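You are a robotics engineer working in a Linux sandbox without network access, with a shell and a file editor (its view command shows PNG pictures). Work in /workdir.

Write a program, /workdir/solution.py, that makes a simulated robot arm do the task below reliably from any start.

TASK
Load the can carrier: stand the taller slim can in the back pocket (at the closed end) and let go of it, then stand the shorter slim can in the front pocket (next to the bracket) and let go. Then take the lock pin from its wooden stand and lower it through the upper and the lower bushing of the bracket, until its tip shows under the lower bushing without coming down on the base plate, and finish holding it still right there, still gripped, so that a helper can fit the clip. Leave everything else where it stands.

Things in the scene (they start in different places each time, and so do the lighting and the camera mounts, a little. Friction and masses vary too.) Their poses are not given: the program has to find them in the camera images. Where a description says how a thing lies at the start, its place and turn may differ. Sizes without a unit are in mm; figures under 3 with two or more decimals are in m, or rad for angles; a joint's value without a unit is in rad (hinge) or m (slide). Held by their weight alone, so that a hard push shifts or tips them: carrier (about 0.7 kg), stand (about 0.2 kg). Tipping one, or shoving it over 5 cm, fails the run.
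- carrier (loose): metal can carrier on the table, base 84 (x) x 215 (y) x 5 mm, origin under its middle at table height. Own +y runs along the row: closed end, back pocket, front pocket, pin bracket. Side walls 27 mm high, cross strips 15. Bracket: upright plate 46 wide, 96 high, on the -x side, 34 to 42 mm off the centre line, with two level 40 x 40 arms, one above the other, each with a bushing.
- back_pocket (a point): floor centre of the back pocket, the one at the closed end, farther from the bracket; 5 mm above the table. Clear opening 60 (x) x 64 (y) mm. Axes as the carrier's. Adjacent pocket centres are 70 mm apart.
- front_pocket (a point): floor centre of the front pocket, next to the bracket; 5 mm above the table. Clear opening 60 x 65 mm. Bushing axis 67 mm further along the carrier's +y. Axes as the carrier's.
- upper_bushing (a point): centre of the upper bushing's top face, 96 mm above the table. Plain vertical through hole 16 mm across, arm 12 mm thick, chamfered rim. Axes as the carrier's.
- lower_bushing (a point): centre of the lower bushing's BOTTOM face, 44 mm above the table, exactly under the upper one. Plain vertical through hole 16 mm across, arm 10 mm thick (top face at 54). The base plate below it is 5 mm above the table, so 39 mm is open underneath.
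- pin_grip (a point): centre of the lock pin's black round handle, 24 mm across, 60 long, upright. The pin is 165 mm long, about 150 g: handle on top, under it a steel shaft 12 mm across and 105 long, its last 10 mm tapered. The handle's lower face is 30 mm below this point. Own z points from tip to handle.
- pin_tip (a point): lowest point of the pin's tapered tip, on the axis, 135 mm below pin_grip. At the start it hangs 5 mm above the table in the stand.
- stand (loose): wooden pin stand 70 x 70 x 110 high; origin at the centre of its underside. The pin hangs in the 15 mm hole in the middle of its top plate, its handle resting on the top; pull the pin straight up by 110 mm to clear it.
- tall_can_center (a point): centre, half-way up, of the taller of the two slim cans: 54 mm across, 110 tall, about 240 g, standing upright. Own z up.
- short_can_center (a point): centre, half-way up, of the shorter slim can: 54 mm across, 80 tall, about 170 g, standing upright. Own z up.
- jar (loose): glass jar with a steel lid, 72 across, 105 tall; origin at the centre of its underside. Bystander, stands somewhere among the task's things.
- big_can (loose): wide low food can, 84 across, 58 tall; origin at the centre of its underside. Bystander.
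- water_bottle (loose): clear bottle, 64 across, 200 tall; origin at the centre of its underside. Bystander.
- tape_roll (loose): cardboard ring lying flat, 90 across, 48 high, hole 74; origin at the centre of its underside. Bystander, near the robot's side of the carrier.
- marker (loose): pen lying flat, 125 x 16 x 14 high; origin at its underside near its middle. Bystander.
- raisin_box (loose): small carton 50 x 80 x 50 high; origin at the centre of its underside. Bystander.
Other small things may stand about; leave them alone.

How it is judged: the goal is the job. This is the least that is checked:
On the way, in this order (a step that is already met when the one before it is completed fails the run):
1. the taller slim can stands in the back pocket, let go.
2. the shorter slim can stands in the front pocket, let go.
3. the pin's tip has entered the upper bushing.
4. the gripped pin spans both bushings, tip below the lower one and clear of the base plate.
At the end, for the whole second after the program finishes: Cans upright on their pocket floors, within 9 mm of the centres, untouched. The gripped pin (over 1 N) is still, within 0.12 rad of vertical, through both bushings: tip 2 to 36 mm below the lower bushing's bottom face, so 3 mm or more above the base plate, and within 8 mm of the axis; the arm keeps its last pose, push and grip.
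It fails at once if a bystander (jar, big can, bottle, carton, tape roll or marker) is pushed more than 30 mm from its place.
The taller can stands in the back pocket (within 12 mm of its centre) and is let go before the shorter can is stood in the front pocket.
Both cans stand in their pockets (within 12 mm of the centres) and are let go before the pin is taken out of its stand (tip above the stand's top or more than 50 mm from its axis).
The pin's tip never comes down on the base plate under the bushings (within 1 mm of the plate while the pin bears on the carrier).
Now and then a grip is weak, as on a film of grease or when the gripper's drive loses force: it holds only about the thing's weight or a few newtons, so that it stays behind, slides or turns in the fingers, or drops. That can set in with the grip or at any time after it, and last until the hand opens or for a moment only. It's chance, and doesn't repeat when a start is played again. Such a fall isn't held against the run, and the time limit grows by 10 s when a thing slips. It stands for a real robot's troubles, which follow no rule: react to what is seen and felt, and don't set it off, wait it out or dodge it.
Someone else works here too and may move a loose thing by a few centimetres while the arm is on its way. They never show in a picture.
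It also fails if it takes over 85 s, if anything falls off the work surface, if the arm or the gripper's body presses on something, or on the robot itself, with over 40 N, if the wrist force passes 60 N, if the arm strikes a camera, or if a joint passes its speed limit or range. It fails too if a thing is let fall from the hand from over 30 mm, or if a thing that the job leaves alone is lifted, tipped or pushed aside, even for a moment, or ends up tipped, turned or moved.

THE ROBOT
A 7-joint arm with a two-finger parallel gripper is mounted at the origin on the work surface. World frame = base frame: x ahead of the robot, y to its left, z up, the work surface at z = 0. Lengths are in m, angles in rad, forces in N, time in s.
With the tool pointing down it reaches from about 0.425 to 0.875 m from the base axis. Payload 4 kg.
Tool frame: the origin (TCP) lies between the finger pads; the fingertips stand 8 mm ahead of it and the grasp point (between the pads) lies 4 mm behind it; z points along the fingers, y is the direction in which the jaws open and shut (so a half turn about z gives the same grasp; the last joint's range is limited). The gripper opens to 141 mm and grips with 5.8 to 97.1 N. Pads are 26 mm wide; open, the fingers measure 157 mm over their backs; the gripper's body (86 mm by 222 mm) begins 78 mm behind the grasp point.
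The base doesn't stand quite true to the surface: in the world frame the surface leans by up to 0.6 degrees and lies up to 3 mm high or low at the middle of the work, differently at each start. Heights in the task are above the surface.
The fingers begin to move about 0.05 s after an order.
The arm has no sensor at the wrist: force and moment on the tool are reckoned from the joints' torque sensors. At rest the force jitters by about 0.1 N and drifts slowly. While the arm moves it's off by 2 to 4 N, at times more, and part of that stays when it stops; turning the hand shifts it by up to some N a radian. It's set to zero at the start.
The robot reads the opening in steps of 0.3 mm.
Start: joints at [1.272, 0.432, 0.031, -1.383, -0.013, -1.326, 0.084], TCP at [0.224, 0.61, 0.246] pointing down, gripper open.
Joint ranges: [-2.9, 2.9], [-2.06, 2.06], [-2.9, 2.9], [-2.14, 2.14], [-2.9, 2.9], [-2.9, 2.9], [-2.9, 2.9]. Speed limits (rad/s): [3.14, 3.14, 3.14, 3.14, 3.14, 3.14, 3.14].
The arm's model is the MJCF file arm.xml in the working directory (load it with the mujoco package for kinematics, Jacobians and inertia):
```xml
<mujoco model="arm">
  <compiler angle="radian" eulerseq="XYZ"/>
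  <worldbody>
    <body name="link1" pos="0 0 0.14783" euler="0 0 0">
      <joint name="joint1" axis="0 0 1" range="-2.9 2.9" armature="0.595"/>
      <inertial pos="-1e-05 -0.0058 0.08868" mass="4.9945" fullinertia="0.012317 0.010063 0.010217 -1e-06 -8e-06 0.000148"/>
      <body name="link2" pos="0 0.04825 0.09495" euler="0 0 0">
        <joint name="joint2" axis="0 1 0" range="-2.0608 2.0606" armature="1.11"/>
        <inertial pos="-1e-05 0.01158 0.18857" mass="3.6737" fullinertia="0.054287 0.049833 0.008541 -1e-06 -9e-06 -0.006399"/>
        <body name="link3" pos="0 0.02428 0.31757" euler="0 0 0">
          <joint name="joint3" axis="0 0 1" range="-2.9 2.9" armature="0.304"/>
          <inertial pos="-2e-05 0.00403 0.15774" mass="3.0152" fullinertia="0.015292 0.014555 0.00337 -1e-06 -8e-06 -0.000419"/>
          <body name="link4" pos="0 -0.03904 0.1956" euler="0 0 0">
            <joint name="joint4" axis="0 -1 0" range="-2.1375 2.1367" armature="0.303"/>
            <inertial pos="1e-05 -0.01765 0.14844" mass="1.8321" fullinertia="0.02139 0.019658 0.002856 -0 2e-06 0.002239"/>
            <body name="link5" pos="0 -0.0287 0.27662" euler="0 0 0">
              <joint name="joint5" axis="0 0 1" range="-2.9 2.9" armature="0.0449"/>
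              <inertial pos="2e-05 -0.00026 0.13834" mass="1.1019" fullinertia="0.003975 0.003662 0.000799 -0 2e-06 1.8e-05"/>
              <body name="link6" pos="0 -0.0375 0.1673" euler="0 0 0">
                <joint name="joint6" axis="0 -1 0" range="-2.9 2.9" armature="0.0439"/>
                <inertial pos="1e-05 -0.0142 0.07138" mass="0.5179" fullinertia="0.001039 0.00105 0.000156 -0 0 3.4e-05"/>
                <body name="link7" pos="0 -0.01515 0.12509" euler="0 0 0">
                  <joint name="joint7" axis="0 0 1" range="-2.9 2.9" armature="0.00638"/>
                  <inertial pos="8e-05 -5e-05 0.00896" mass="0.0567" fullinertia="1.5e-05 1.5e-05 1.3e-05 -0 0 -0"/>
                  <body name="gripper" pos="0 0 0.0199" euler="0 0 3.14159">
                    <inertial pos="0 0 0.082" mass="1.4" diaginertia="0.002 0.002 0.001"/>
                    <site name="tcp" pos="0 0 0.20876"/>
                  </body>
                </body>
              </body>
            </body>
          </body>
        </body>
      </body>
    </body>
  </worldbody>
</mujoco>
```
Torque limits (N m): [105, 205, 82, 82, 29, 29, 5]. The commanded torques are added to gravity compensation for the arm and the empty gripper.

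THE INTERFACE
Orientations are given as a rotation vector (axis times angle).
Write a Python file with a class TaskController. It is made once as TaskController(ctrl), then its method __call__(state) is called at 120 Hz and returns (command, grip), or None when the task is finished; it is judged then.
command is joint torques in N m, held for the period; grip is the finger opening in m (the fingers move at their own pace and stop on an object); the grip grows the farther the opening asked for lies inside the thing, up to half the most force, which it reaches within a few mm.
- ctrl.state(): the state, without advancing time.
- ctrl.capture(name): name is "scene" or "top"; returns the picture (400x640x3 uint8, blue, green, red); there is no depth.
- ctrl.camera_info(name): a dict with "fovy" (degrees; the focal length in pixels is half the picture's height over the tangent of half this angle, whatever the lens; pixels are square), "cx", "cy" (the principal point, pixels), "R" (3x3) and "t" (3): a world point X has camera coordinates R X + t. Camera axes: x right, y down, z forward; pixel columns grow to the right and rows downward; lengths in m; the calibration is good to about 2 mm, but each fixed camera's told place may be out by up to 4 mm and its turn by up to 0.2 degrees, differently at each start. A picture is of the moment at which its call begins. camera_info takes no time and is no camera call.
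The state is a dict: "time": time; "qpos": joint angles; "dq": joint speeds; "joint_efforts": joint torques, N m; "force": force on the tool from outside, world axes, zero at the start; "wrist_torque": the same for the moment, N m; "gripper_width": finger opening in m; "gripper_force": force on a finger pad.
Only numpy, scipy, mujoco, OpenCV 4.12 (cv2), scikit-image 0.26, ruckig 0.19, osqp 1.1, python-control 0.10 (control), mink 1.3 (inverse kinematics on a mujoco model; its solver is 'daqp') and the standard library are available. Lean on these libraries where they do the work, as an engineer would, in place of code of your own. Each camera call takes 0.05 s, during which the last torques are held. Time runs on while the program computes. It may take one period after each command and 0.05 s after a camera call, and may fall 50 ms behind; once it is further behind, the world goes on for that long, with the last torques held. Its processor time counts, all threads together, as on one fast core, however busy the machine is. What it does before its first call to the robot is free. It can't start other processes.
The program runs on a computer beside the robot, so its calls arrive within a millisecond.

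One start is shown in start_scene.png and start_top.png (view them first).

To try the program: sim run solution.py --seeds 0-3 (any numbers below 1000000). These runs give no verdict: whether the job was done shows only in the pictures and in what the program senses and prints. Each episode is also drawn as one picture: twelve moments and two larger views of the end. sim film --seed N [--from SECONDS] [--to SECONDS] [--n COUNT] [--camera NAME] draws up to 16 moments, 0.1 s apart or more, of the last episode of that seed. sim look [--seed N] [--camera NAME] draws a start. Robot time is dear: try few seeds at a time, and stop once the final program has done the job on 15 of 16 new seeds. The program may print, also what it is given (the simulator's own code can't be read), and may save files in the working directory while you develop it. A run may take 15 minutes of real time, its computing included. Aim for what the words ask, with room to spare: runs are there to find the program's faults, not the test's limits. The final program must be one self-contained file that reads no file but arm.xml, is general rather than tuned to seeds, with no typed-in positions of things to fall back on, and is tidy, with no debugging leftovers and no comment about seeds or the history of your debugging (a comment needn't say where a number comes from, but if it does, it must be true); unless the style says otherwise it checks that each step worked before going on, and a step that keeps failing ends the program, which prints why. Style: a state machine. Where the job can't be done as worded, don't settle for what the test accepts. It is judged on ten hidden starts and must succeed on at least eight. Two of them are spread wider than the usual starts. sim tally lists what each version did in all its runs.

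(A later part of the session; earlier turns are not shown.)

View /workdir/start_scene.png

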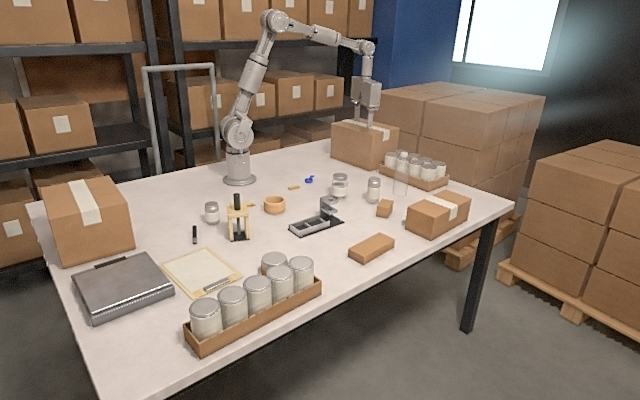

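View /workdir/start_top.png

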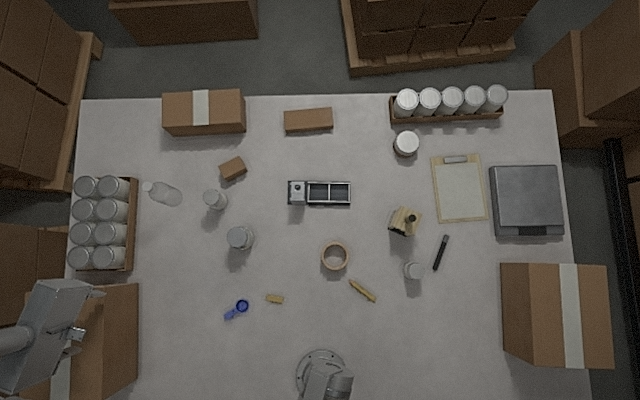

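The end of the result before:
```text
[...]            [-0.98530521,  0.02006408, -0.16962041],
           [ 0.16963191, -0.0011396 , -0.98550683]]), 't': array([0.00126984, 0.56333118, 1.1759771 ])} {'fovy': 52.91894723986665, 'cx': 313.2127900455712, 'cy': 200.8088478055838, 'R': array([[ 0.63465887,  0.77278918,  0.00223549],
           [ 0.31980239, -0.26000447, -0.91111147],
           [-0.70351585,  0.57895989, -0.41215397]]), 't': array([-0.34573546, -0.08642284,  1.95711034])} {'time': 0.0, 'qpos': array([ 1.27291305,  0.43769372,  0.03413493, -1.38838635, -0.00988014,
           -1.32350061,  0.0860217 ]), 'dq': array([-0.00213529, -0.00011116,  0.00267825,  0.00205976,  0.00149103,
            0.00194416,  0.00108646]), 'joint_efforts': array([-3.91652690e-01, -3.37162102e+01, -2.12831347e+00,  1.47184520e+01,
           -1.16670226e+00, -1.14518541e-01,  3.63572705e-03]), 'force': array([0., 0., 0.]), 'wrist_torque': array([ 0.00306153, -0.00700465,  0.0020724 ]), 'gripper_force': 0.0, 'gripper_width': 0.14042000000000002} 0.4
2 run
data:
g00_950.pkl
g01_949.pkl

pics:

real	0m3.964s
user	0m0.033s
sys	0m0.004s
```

```bash
cd /workdir; cat > grab.py <<'E'
import numpy as np, pickle, time, os, glob
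class TaskController:
    def __init__(s, ctrl):
        s.c=ctrl
        d={'st':ctrl.state()}
        for n in ('top','scene'):
            d[n+'_info']=ctrl.camera_info(n)
            d[n]=[ctrl.capture(n) for i in range(4)]
        tag='%08x'%(int(abs(d['top_info']['t'][0])*1e9))
        pickle.dump(d,open('data/t_%s.pkl'%tag,'wb'))
        print('TAG',tag)
    def __call__(s,st): return None
E
rm data/*; sim run grab.py --seeds 0-23 > grab.log; python - <<'E'
import re,os
t=open('grab.log').read()
for s,g in re.findall(r'seed (\d+):.*?TAG (\w+)',t,re.S): os.rename(f'data/t_{g}.pkl',f'data/s{int(s):02d}.pkl')
E
ls data; sim look --seed 1; sim look --seed 1 --camera top; ls pics; sim look --seed 1 --camera x
cat > mont.py <<'E'
import pickle,cv2,numpy as np,sys
for c in ('top','scene'):
  for k in range(2):
    ims=[]
    for s in range(k*12,k*12+12):
        d=pickle.load(open(f'data/s{s:02d}.pkl','rb'))
        im=np.mean(d[c],0).astype(np.uint8)
        im=im[80:360,100:540] if c=='top' else im[110:320,130:470]
        im=cv2.resize(im,None,fx=1.4 if c=='top' else 1.8,fy=1.4 if c=='top' else 1.8,interpolation=cv2.INTER_CUBIC)
        cv2.putText(im,str(s),(5,20),0,.7,(0,0,255),2)
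        ims.append(im)
    cv2.imwrite(f'pics/m_{c}{k}.png',np.vstack([np.hstack(ims[i:i+3]) for i in range(0,12,3)]))
E
python mont.py
```

View /workdir/pics/m_top0.png

View /workdir/pics/m_scene0.png

```text
s00.pkl
s01.pkl
s02.pkl
s03.pkl
s04.pkl
s05.pkl
s06.pkl
s07.pkl
s08.pkl
s09.pkl
s10.pkl
s11.pkl
s12.pkl
s13.pkl
s14.pkl
s15.pkl
s16.pkl
s17.pkl
s18.pkl
s19.pkl
s20.pkl
s21.pkl
s22.pkl
s23.pkl
picture: /workdir/pics/look_1.png
picture: /workdir/pics/look_2.png
look_1.png
look_2.png
refused: cameras: scene, top
```

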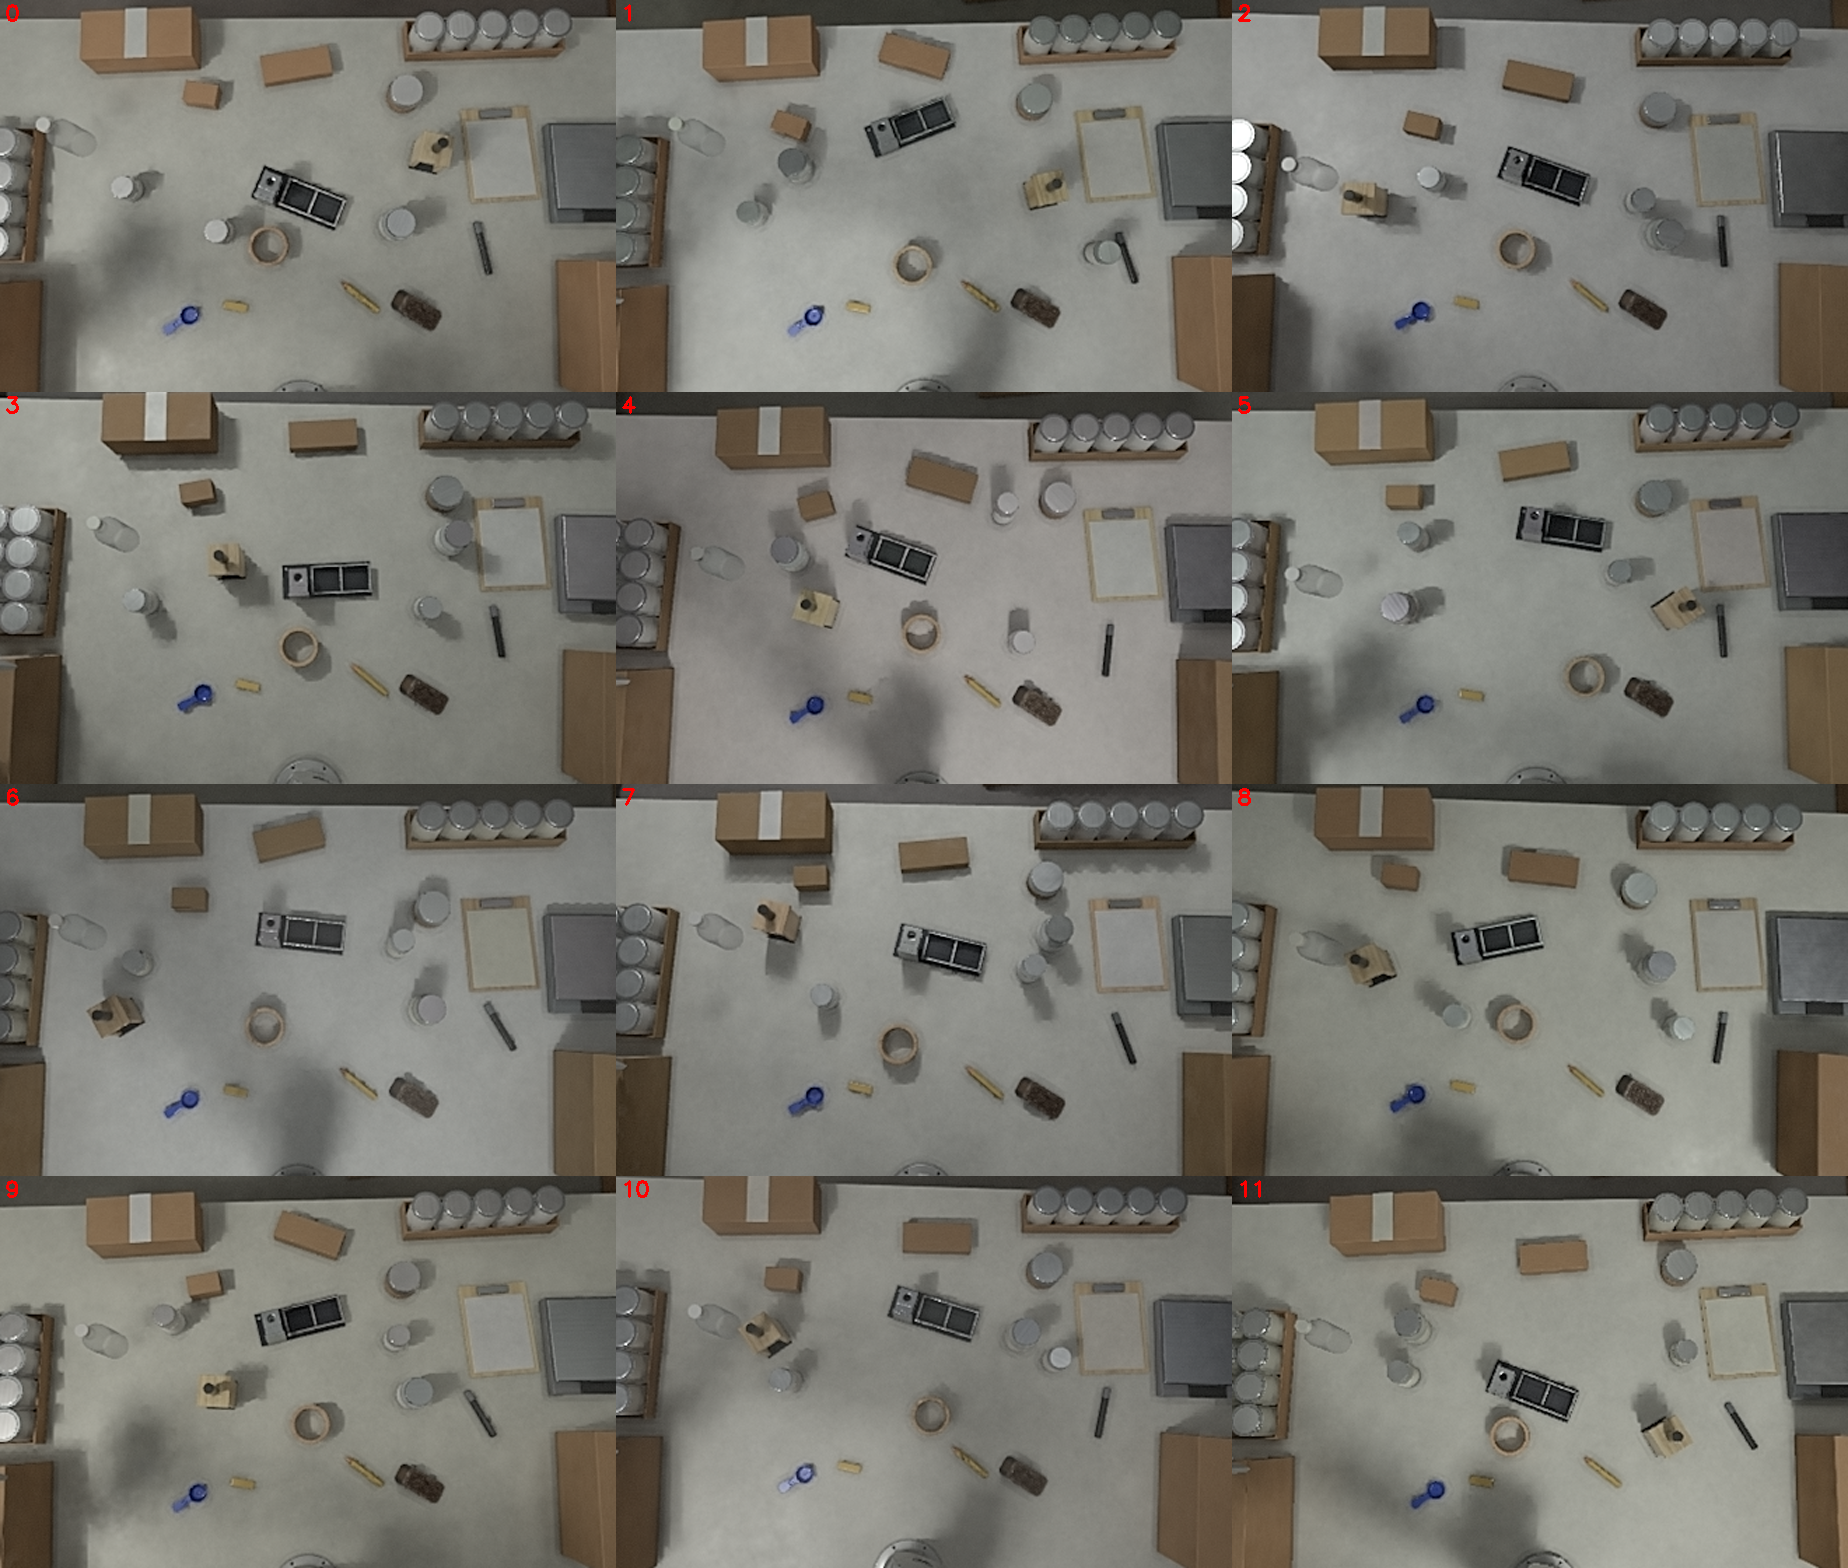

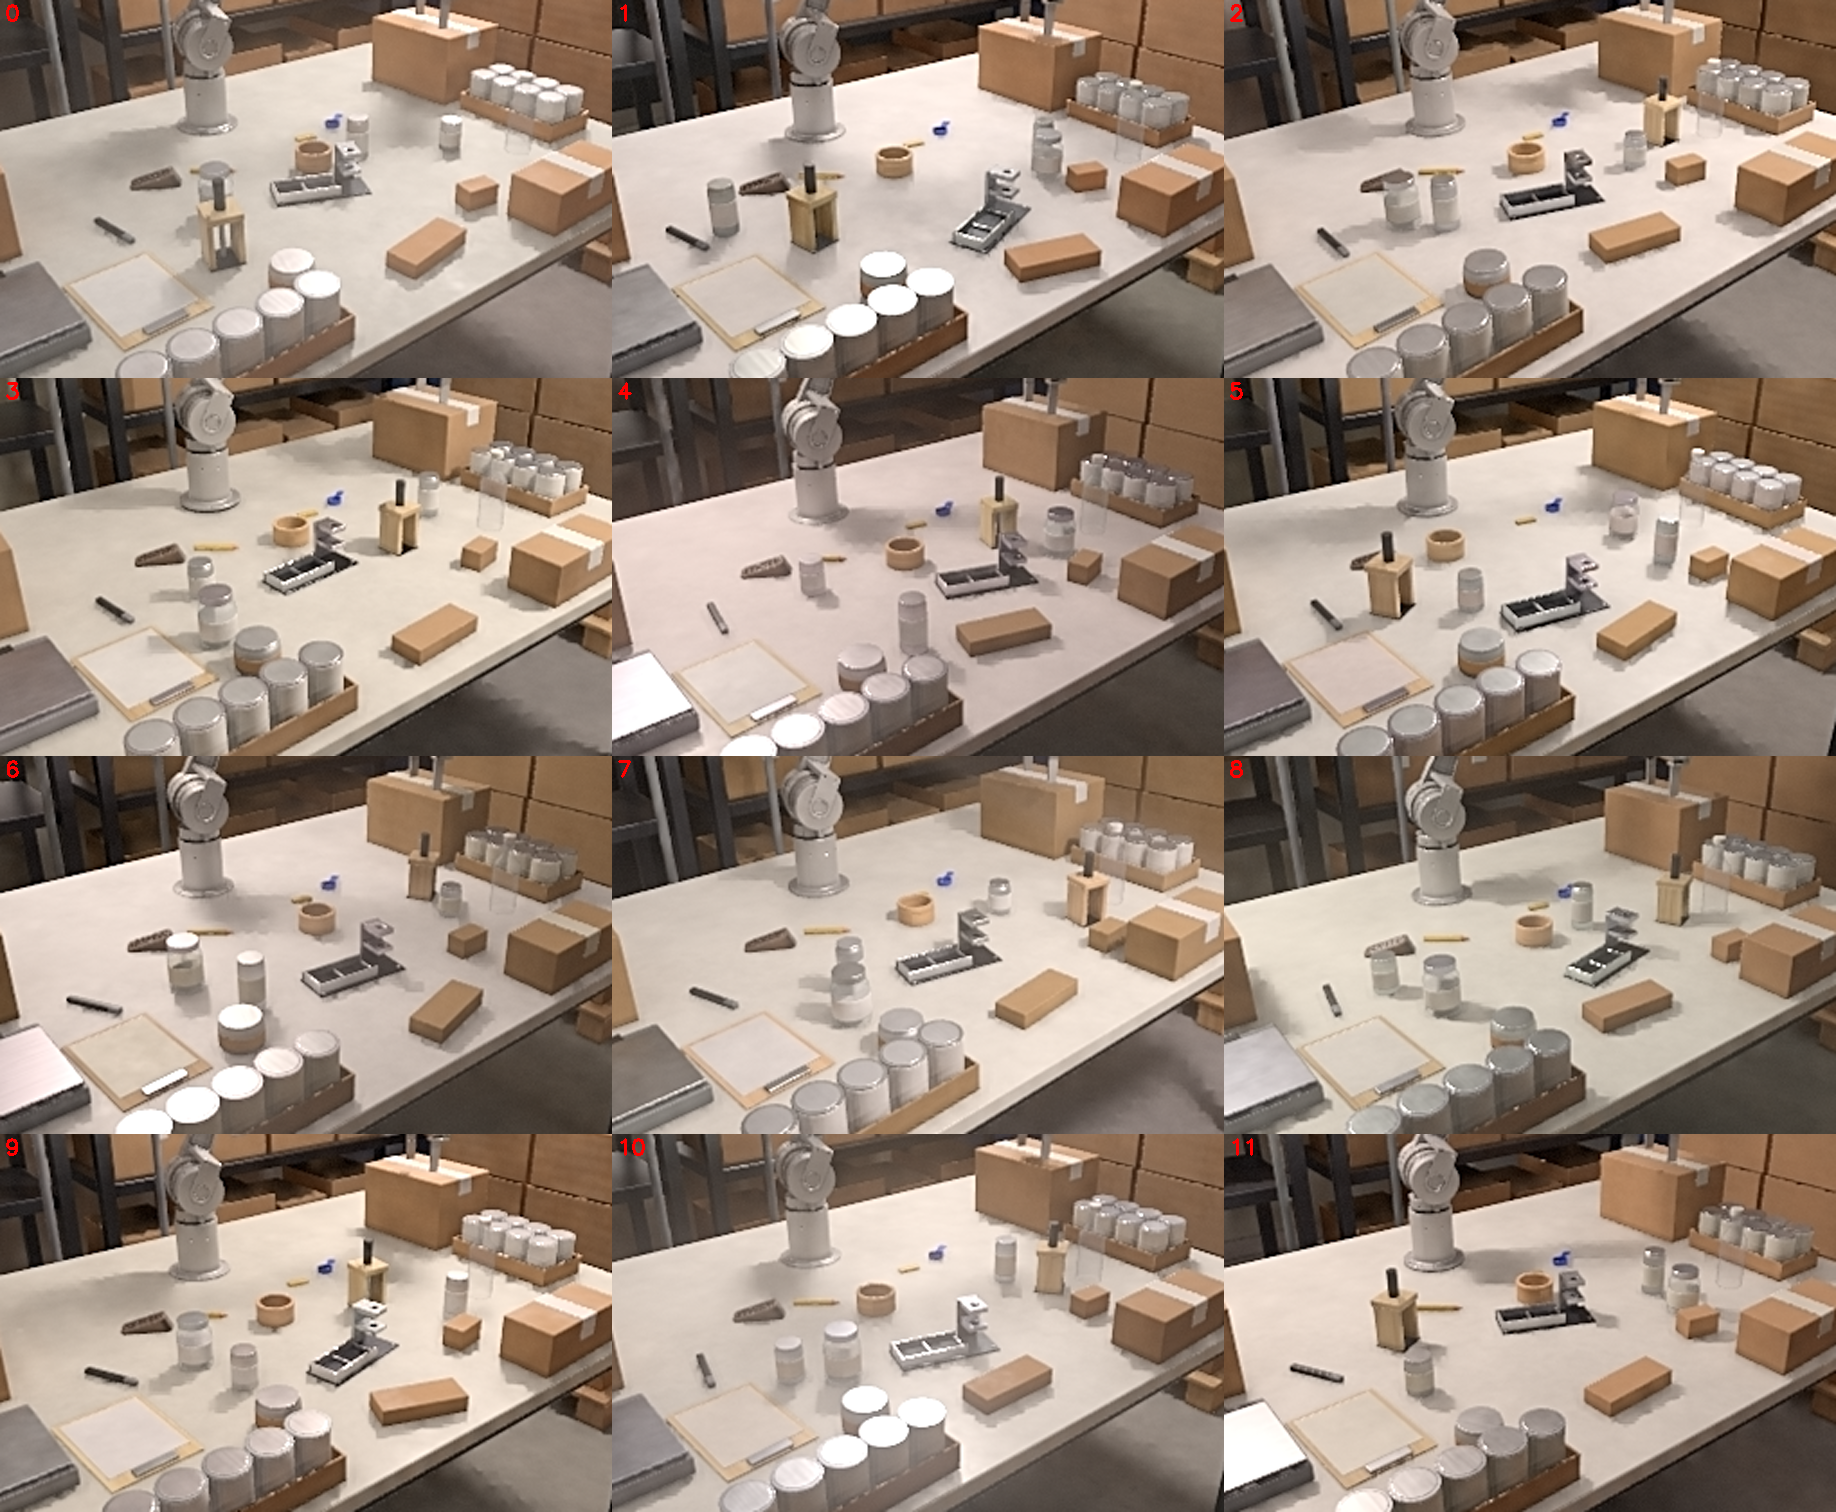

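```bash
cd /workdir; cat > zoom.py <<'E'
import pickle,cv2,numpy as np,sys
s=int(sys.argv[1])
d=pickle.load(open(f'data/s{s:02d}.pkl','rb'))
a=np.mean(d['top'],0).astype(np.uint8)[130:290,150:470]; b=np.mean(d['scene'],0).astype(np.uint8)[140:280,150:470]
cv2.imwrite('pics/z.png',cv2.resize(np.vstack([a,b]),None,fx=5.5,fy=5.5,interpolation=cv2.INTER_CUBIC))
print(np.std(np.array(d['top'],float),0,ddof=1).mean(),np.std(np.array(d['scene'],float),0,ddof=1).mean())
for c in('top','scene'): print(-d[c+'_info']['R'].T@d[c+'_info']['t'])
E
python zoom.py 3; python -c "
import cv2;print(cv2.imread('/workdir/pics/look_1.png').shape)"
```

View /workdir/pics/z.png

View /workdir/pics/m_top1.png

View /workdir/pics/look_1.png

```text
2.721650191134698 1.816945545442189
[ 0.35568891 -0.01200481  1.25319938]
[ 1.62685443 -0.88033055  0.76845226]
(400, 640, 3)
```

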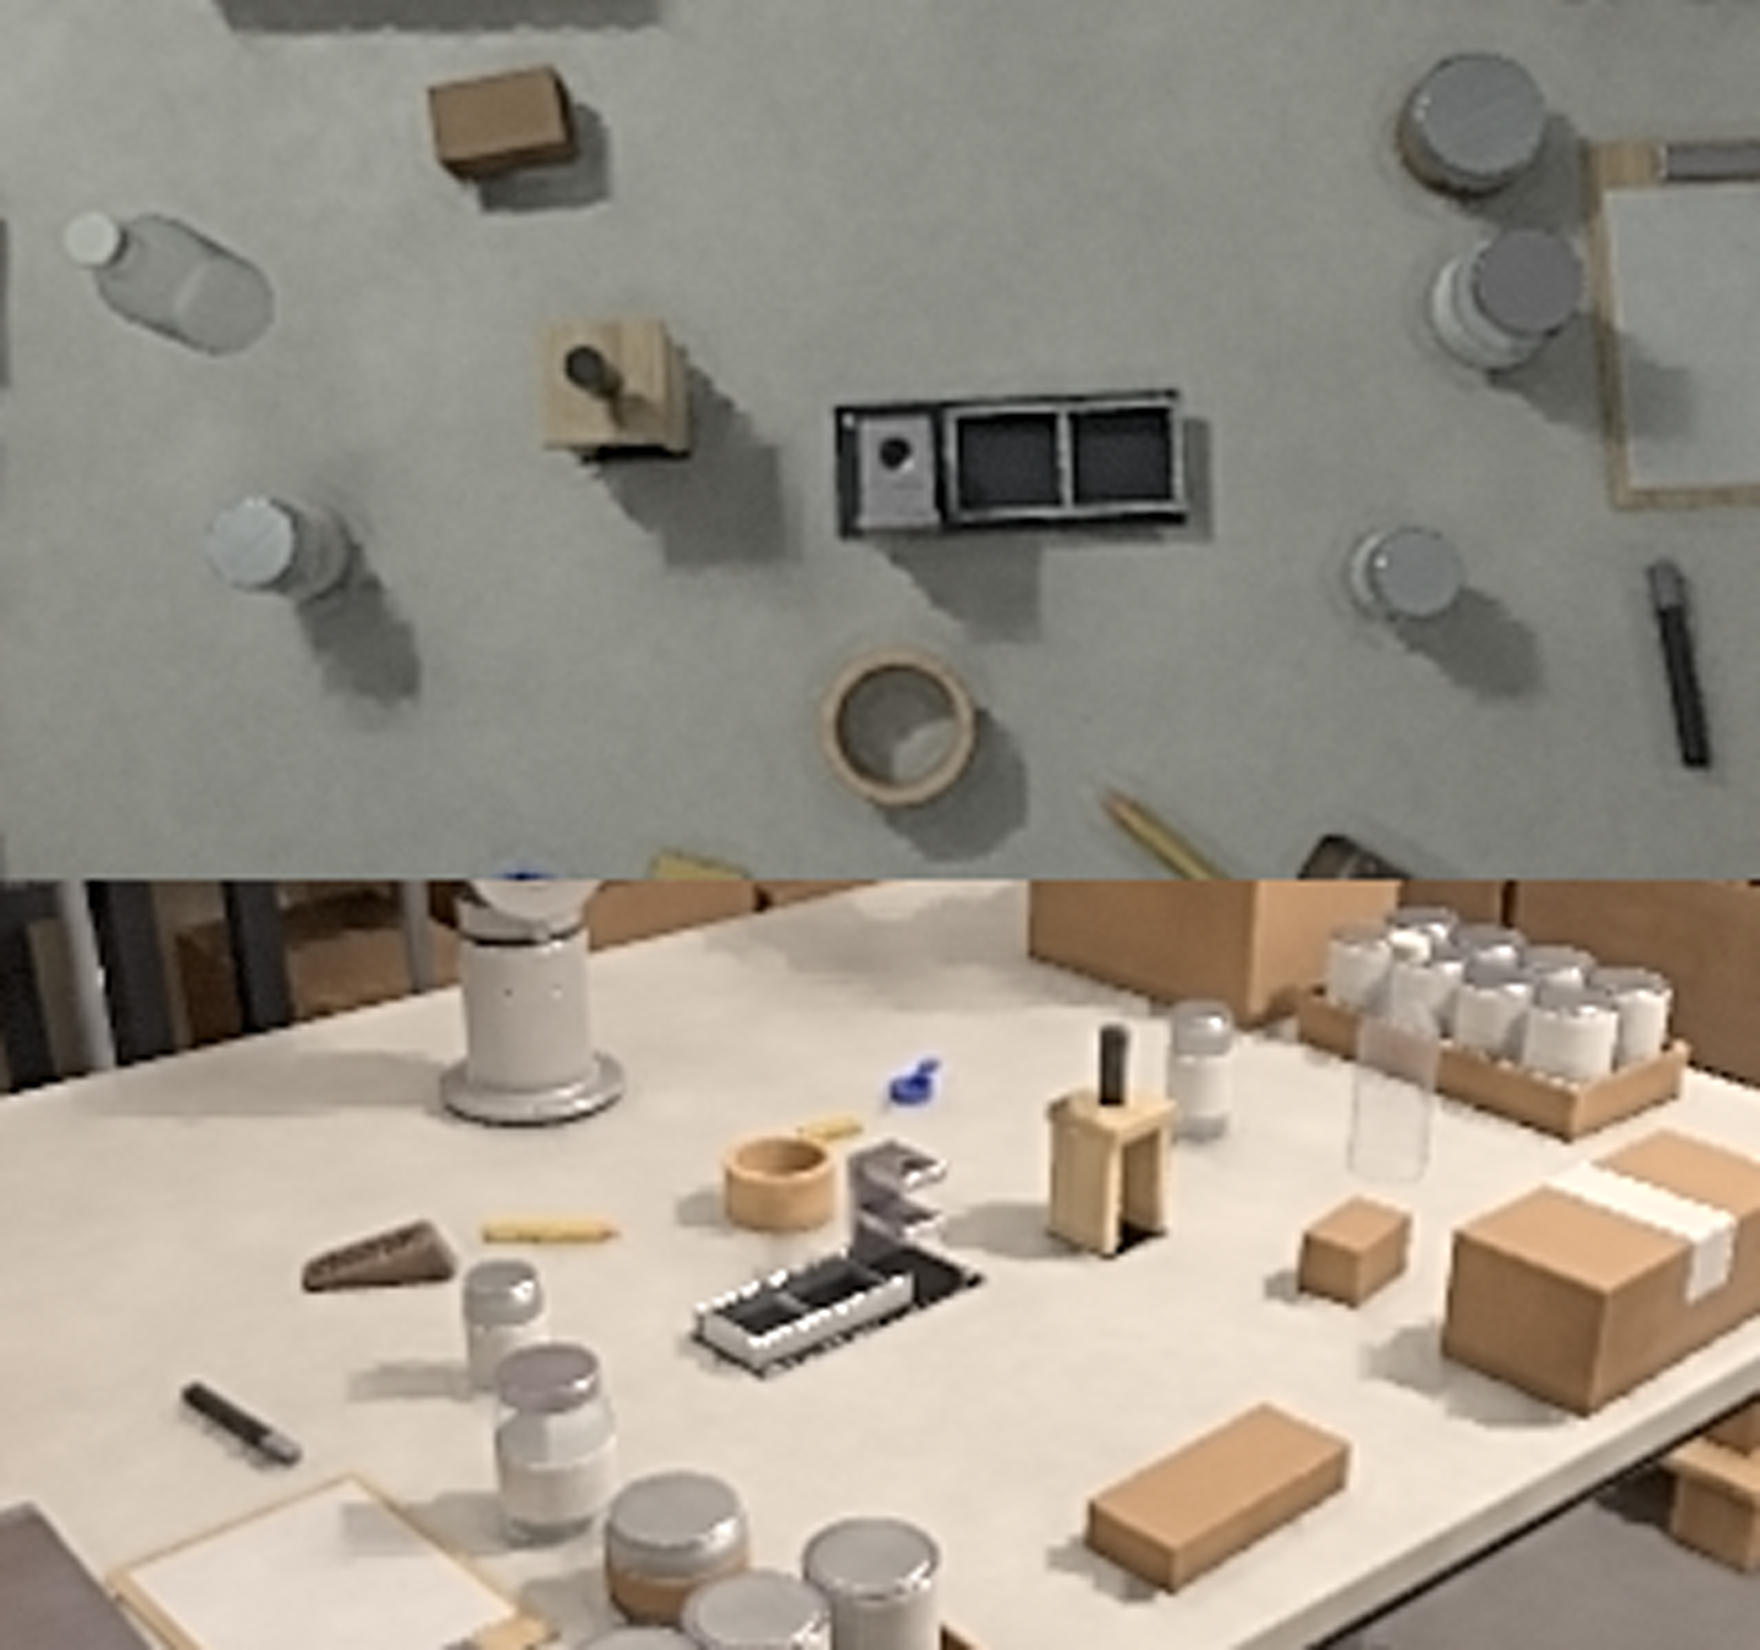

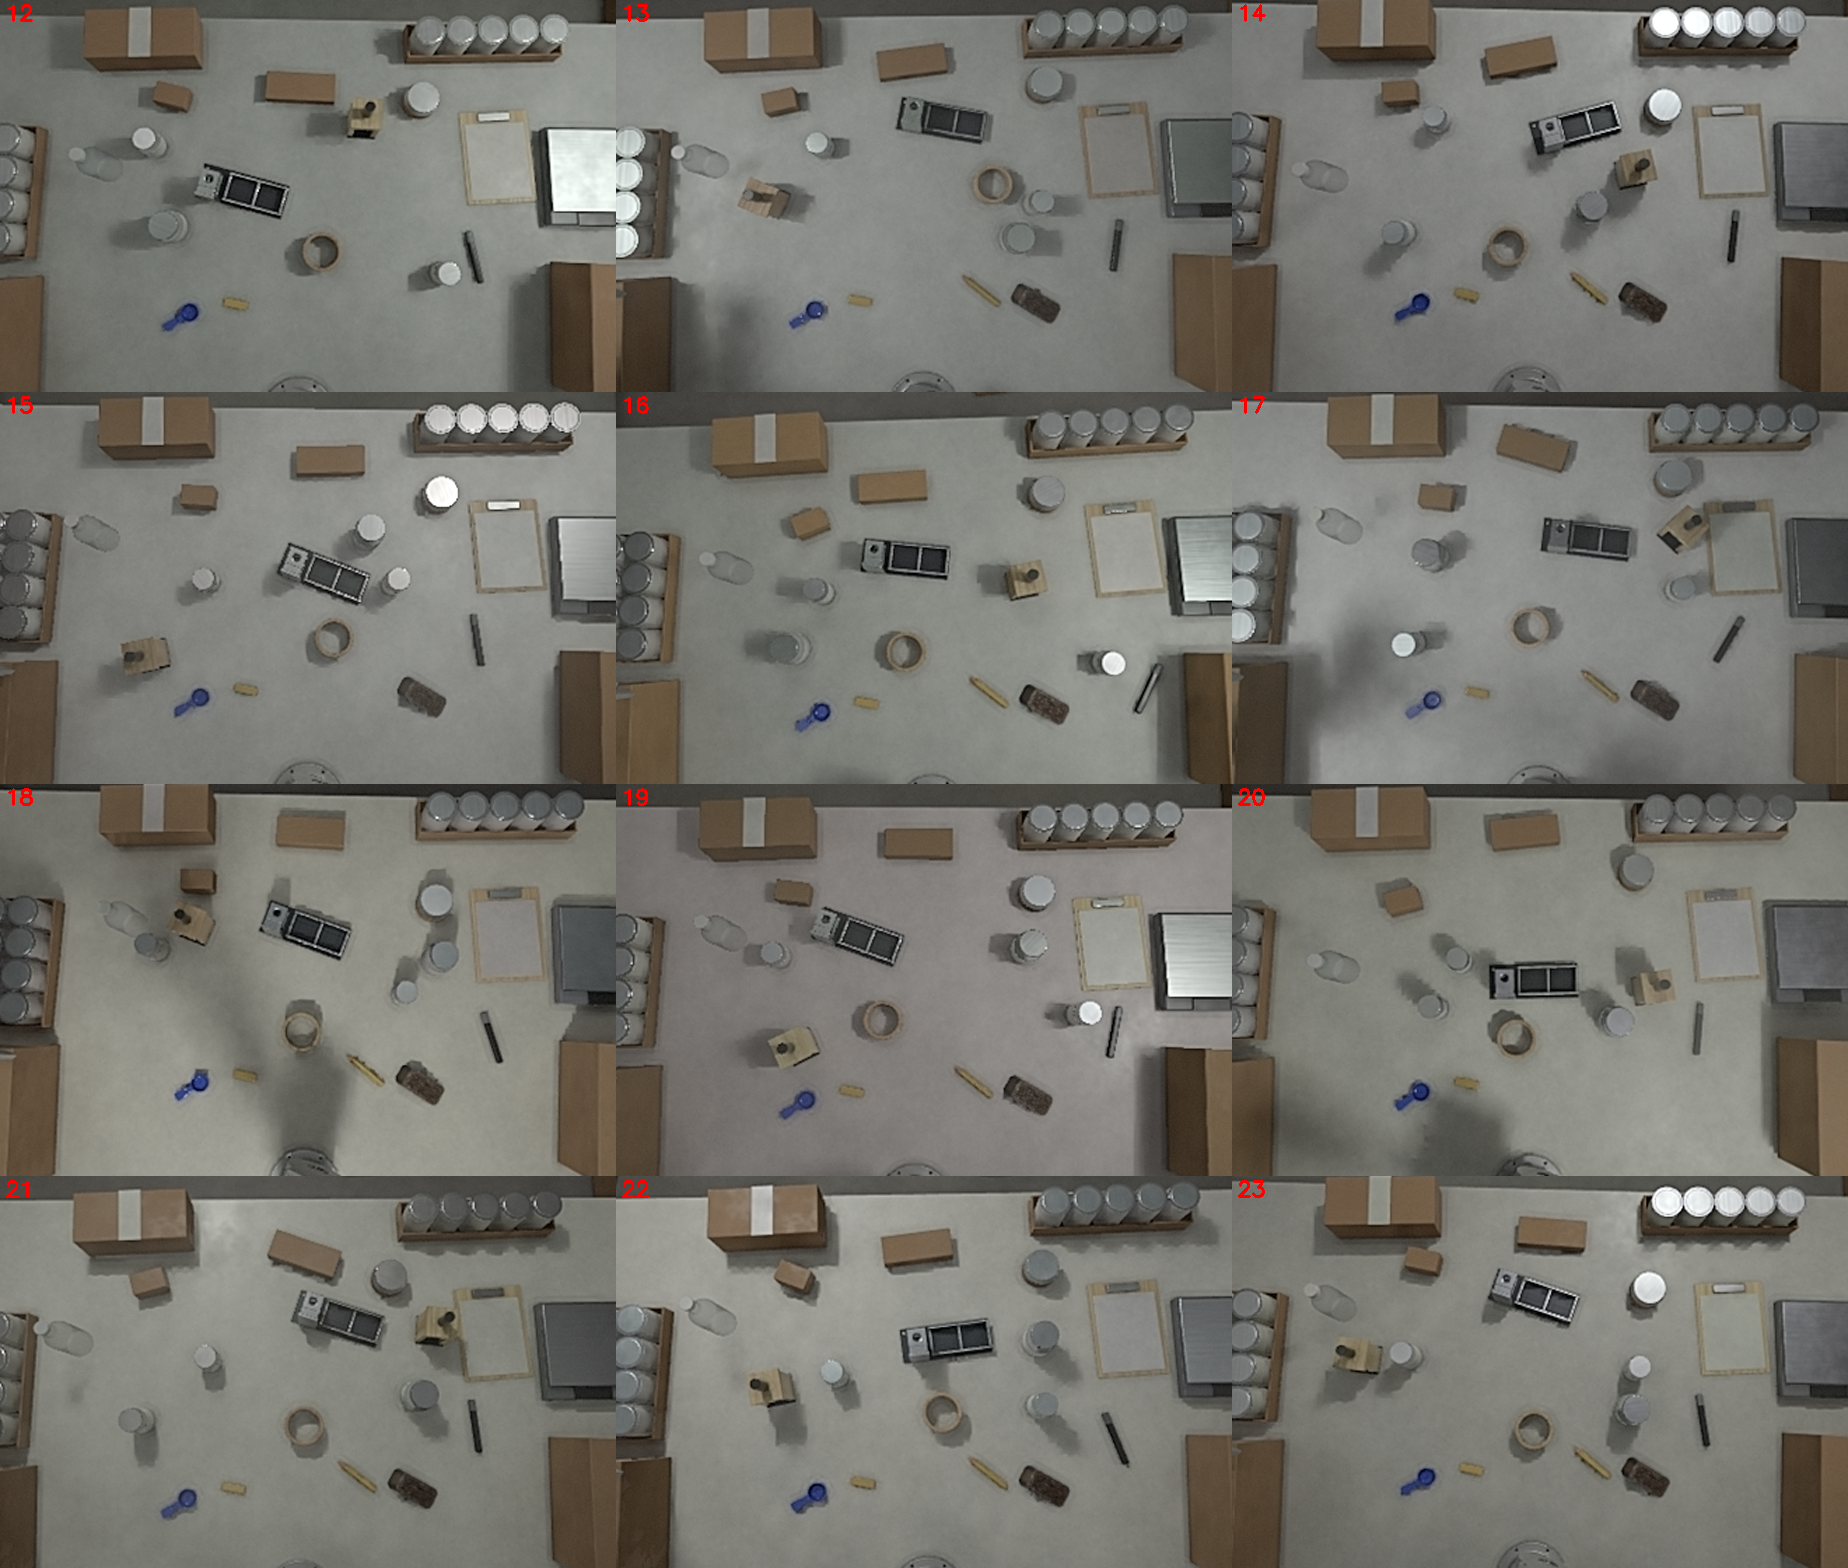

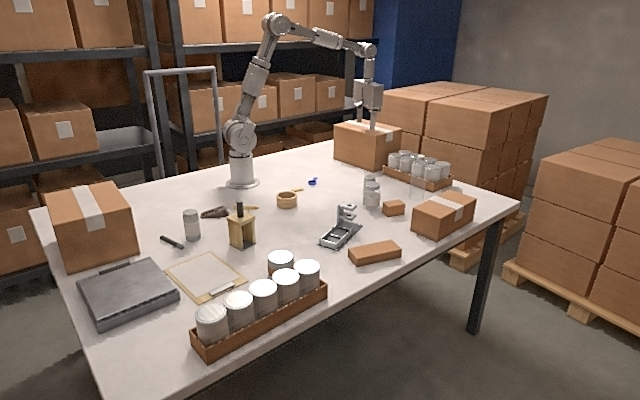

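```bash
cd /workdir; cat > exp1.py <<'E'
import numpy as np, pickle, time, mujoco, mink, ruckig
from scipy.spatial.transform import Rotation as Rot
DT=1/120
def down(yaw): return Rot.from_euler('z',yaw).as_matrix()@np.diag([1.,-1,-1])
class TaskController:
    def __init__(s, ctrl):
        s.c=ctrl; s.m=mujoco.MjModel.from_xml_path('arm.xml'); s.m.opt.gravity[:]=0; s.d=mujoco.MjData(s.m)
        s.cfg=mink.Configuration(s.m); s.task=mink.FrameTask('tcp','site',1.,.5); s.post=mink.PostureTask(s.m,cost=[0,0,.02,0,0,0,0]); s.post.set_target(np.zeros(7))
        s.lim=[mink.ConfigurationLimit(s.m)]
        s.st=ctrl.state(); s.qd=s.st['qpos'].copy(); s.vd=np.zeros(7); s.cfg.update(s.qd)
        T=s.cfg.get_transform_frame_to_world('tcp','site'); s.p=T.translation(); s.R=T.rotation().as_matrix(); print(s.R)
        s.I=np.zeros(7); s.grip=.141; s.log=[]; s.pics=[]; s.g=s.run(); s.ad=np.zeros(7)
    def ik(s):
        s.task.set_target(mink.SE3.from_rotation_and_translation(mink.SO3.from_matrix(s.R),s.p))
        v=mink.solve_ik(s.cfg,[s.task,s.post],DT,'daqp',damping=1e-6,limits=s.lim); s.cfg.integrate_inplace(v,DT)
        s.ad=(v-s.vd)/DT; s.vd=v; s.qd=s.cfg.q.copy()
    def move(s,p,R,T):
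        p0,R0=s.p.copy(),s.R.copy(); w=Rot.from_matrix(R@R0.T).as_rotvec(); n=int(T/DT)
        for i in range(1,n+1):
            u=i/n; u=u**3*(10-15*u+6*u*u); s.p=p0+u*(np.array(p)-p0); s.R=Rot.from_rotvec(w*u).as_matrix()@R0; yield
    def wait(s,T):
        for i in range(int(T/DT)): yield
    def snap(s):
        s.pics.append(dict(st=s.st,top=s.c.capture('top'),scene=s.c.capture('scene')))
    def run(s):
        s.snap()
        yield from s.move(s.p+[0,0,.06],s.R,.6)
        yield from s.move([.55,.2,.28],down(np.pi),1.8); yield from s.wait(.6); s.snap()
        s.grip=0.08; yield from s.wait(1)
        yield from s.move([.62,0,.24],down(np.pi),1.2); yield from s.wait(.6); s.snap()
        s.grip=0.0
        yield from s.move([.62,0,.24],Rot.from_euler('x',.9).as_matrix()@down(np.pi),1.5); yield from s.wait(.6); s.snap()
        s.grip=.141
        yield from s.move([.68,0,.24],Rot.from_euler('y',-.9).as_matrix()@down(np.pi),2); yield from s.wait(.8); s.snap()
        yield from s.move([.62,0,.26],down(np.pi),1.5); yield from s.wait(.4)
        yield from s.move([.62,0,.22],down(np.pi),2); yield from s.wait(.6)
        t=time.process_time()
        while time.process_time()-t<.5: pass
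        yield from s.wait(.6)
        pickle.dump(dict(log=s.log,pics=s.pics,top=s.c.camera_info('top'),scene=s.c.camera_info('scene')),open('data/exp1.pkl','wb'))
    def __call__(s,st):
        s.st=st
        try: next(s.g)
        except StopIteration: return None
        t=time.process_time()
        q0=s.qd.copy(); s.ik()
        s.d.qpos[:]=st['qpos']; s.d.qvel[:]=s.vd; mujoco.mj_forward(s.m,s.d)
        M=np.zeros((7,7)); 
        for i in range(7): mujoco.mj_mulM(s.m,s.d,M[i],np.eye(7)[i])
        e=q0-st['qpos']; de=s.vd-st['dq']; w=28
        s.I+=M@(w*w*e)*DT*6
        tau=M@(np.clip(s.ad,-20,20)+w*w*e+1.6*w*de)+s.d.qfrc_bias+s.I
        s.log.append(dict(st,tau=tau,qd=q0,vd=s.vd,I=s.I.copy(),p=s.d.site_xpos[0].copy(),pd=s.p.copy(),ff=M@s.ad+s.d.qfrc_bias,cpu=time.process_time()-t,grip=s.grip,M=np.diag(M).copy()))
        return tau,s.grip
E
sim run exp1.py --seeds 3; python -c "import matplotlib; print(matplotlib.__version__)"
cat > pl.py <<'E'
import numpy as np,cv2
def plot(t,rows,fn,W=1600,H=170):
    ims=[];cols=[(0,0,255),(0,160,0),(255,0,0),(0,160,200),(200,0,200),(200,200,0),(0,0,0)]
    for name,y in rows:
        y=np.asarray(y,float).reshape(len(t),-1); im=np.full((H,W,3),255,np.uint8); lo,hi=y.min(),y.max()+1e-9
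        X=((t-t[0])/(t[-1]-t[0])*(W-1))
        for k in np.arange(np.ceil(t[0]),t[-1],1 if t[-1]-t[0]>3 else .2):
            x=int((k-t[0])/(t[-1]-t[0])*(W-1)); cv2.line(im,(x,0),(x,H),(225,225,225)); cv2.putText(im,'%g'%round(k,1),(x,H-3),0,.35,(90,90,90))
        z=int((hi)/(hi-lo)*(H-10)+5); cv2.line(im,(0,z),(W,z),(190,190,190))
        for j in range(y.shape[1]): cv2.polylines(im,[np.c_[X,(hi-y[:,j])/(hi-lo)*(H-10)+5].astype(np.int32)],False,cols[j%7])
        cv2.putText(im,'%s [%.4g, %.4g]'%(name,lo,hi),(5,14),0,.5,(0,0,0)); im[-1]=0; ims.append(im)
    cv2.imwrite(fn,np.vstack(ims))
E
python - <<'E'
import pickle,numpy as np,cv2
from pl import plot
d=pickle.load(open('data/exp1.pkl','rb'));L=d['log'];g=lambda k:np.array([l[k] for l in L])
t=g('time')
plot(t,[('e',g('qd')-g('qpos')),('pe',g('pd')-g('p')),('vd',g('vd')),('tau-ff',np.clip(g('tau')-g('ff'),-8,8)),('F',g('force')),('T',g('wrist_torque')),('w',np.c_[g('gripper_width'),g('grip')]),('gf',g('gripper_force'))],'pics/p.png')
print(g('cpu').mean(),g('cpu').max(),g('M')[-1])
r=g('tau')-g('ff');v=g('vd')
for j in range(7):
    m=abs(v[:,j])>.03;A=np.c_[np.sign(v[m,j]),v[m,j],np.ones(m.sum())]
    if m.sum()>5:print(j,np.linalg.lstsq(A,r[m,j],rcond=None)[0])
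print(g('qpos')[-40:].std(0),g('dq')[-40:].std(0))
cv2.imwrite('pics/z.png',np.vstack([np.hstack([cv2.resize(p['top'][90:290,170:470],None,fx=2.5,fy=2.5,interpolation=2),cv2.resize(p['scene'][50:250,170:470],None,fx=2.5,fy=2.5,interpolation=2)]) for p in d['pics'][1:]]))
E
```

View /workdir/pics/p.png

View /workdir/pics/z.png

```text
seed 3: stopped at 3.14 s: joint 5 passed its speed limit (3.14 s)
  peaks (forces smoothed over 0.04 s; joint_speed as a share of its limit): {'wrist_N': 46.06, 'joint_speed': 1.17}; upsets: ['tall_can was moved 25 mm at 1.5 s']
  printed:
    [[ 0.34628471  0.93810383 -0.00693585]
     [ 0.93809301 -0.34632697 -0.00625637]
     [-0.0082712  -0.00433998 -0.99995637]]
seed 3 drawn, picture: /workdir/pics/film_27_3.png
1 run
3.11.2
Traceback (most recent call last):
  File "<stdin>", line 3, in <module>
FileNotFoundError: [Errno 2] No such file or directory: 'data/exp1.pkl'
```

```text
The path /workdir/pics/p.png does not exist. Please provide a valid path.
```

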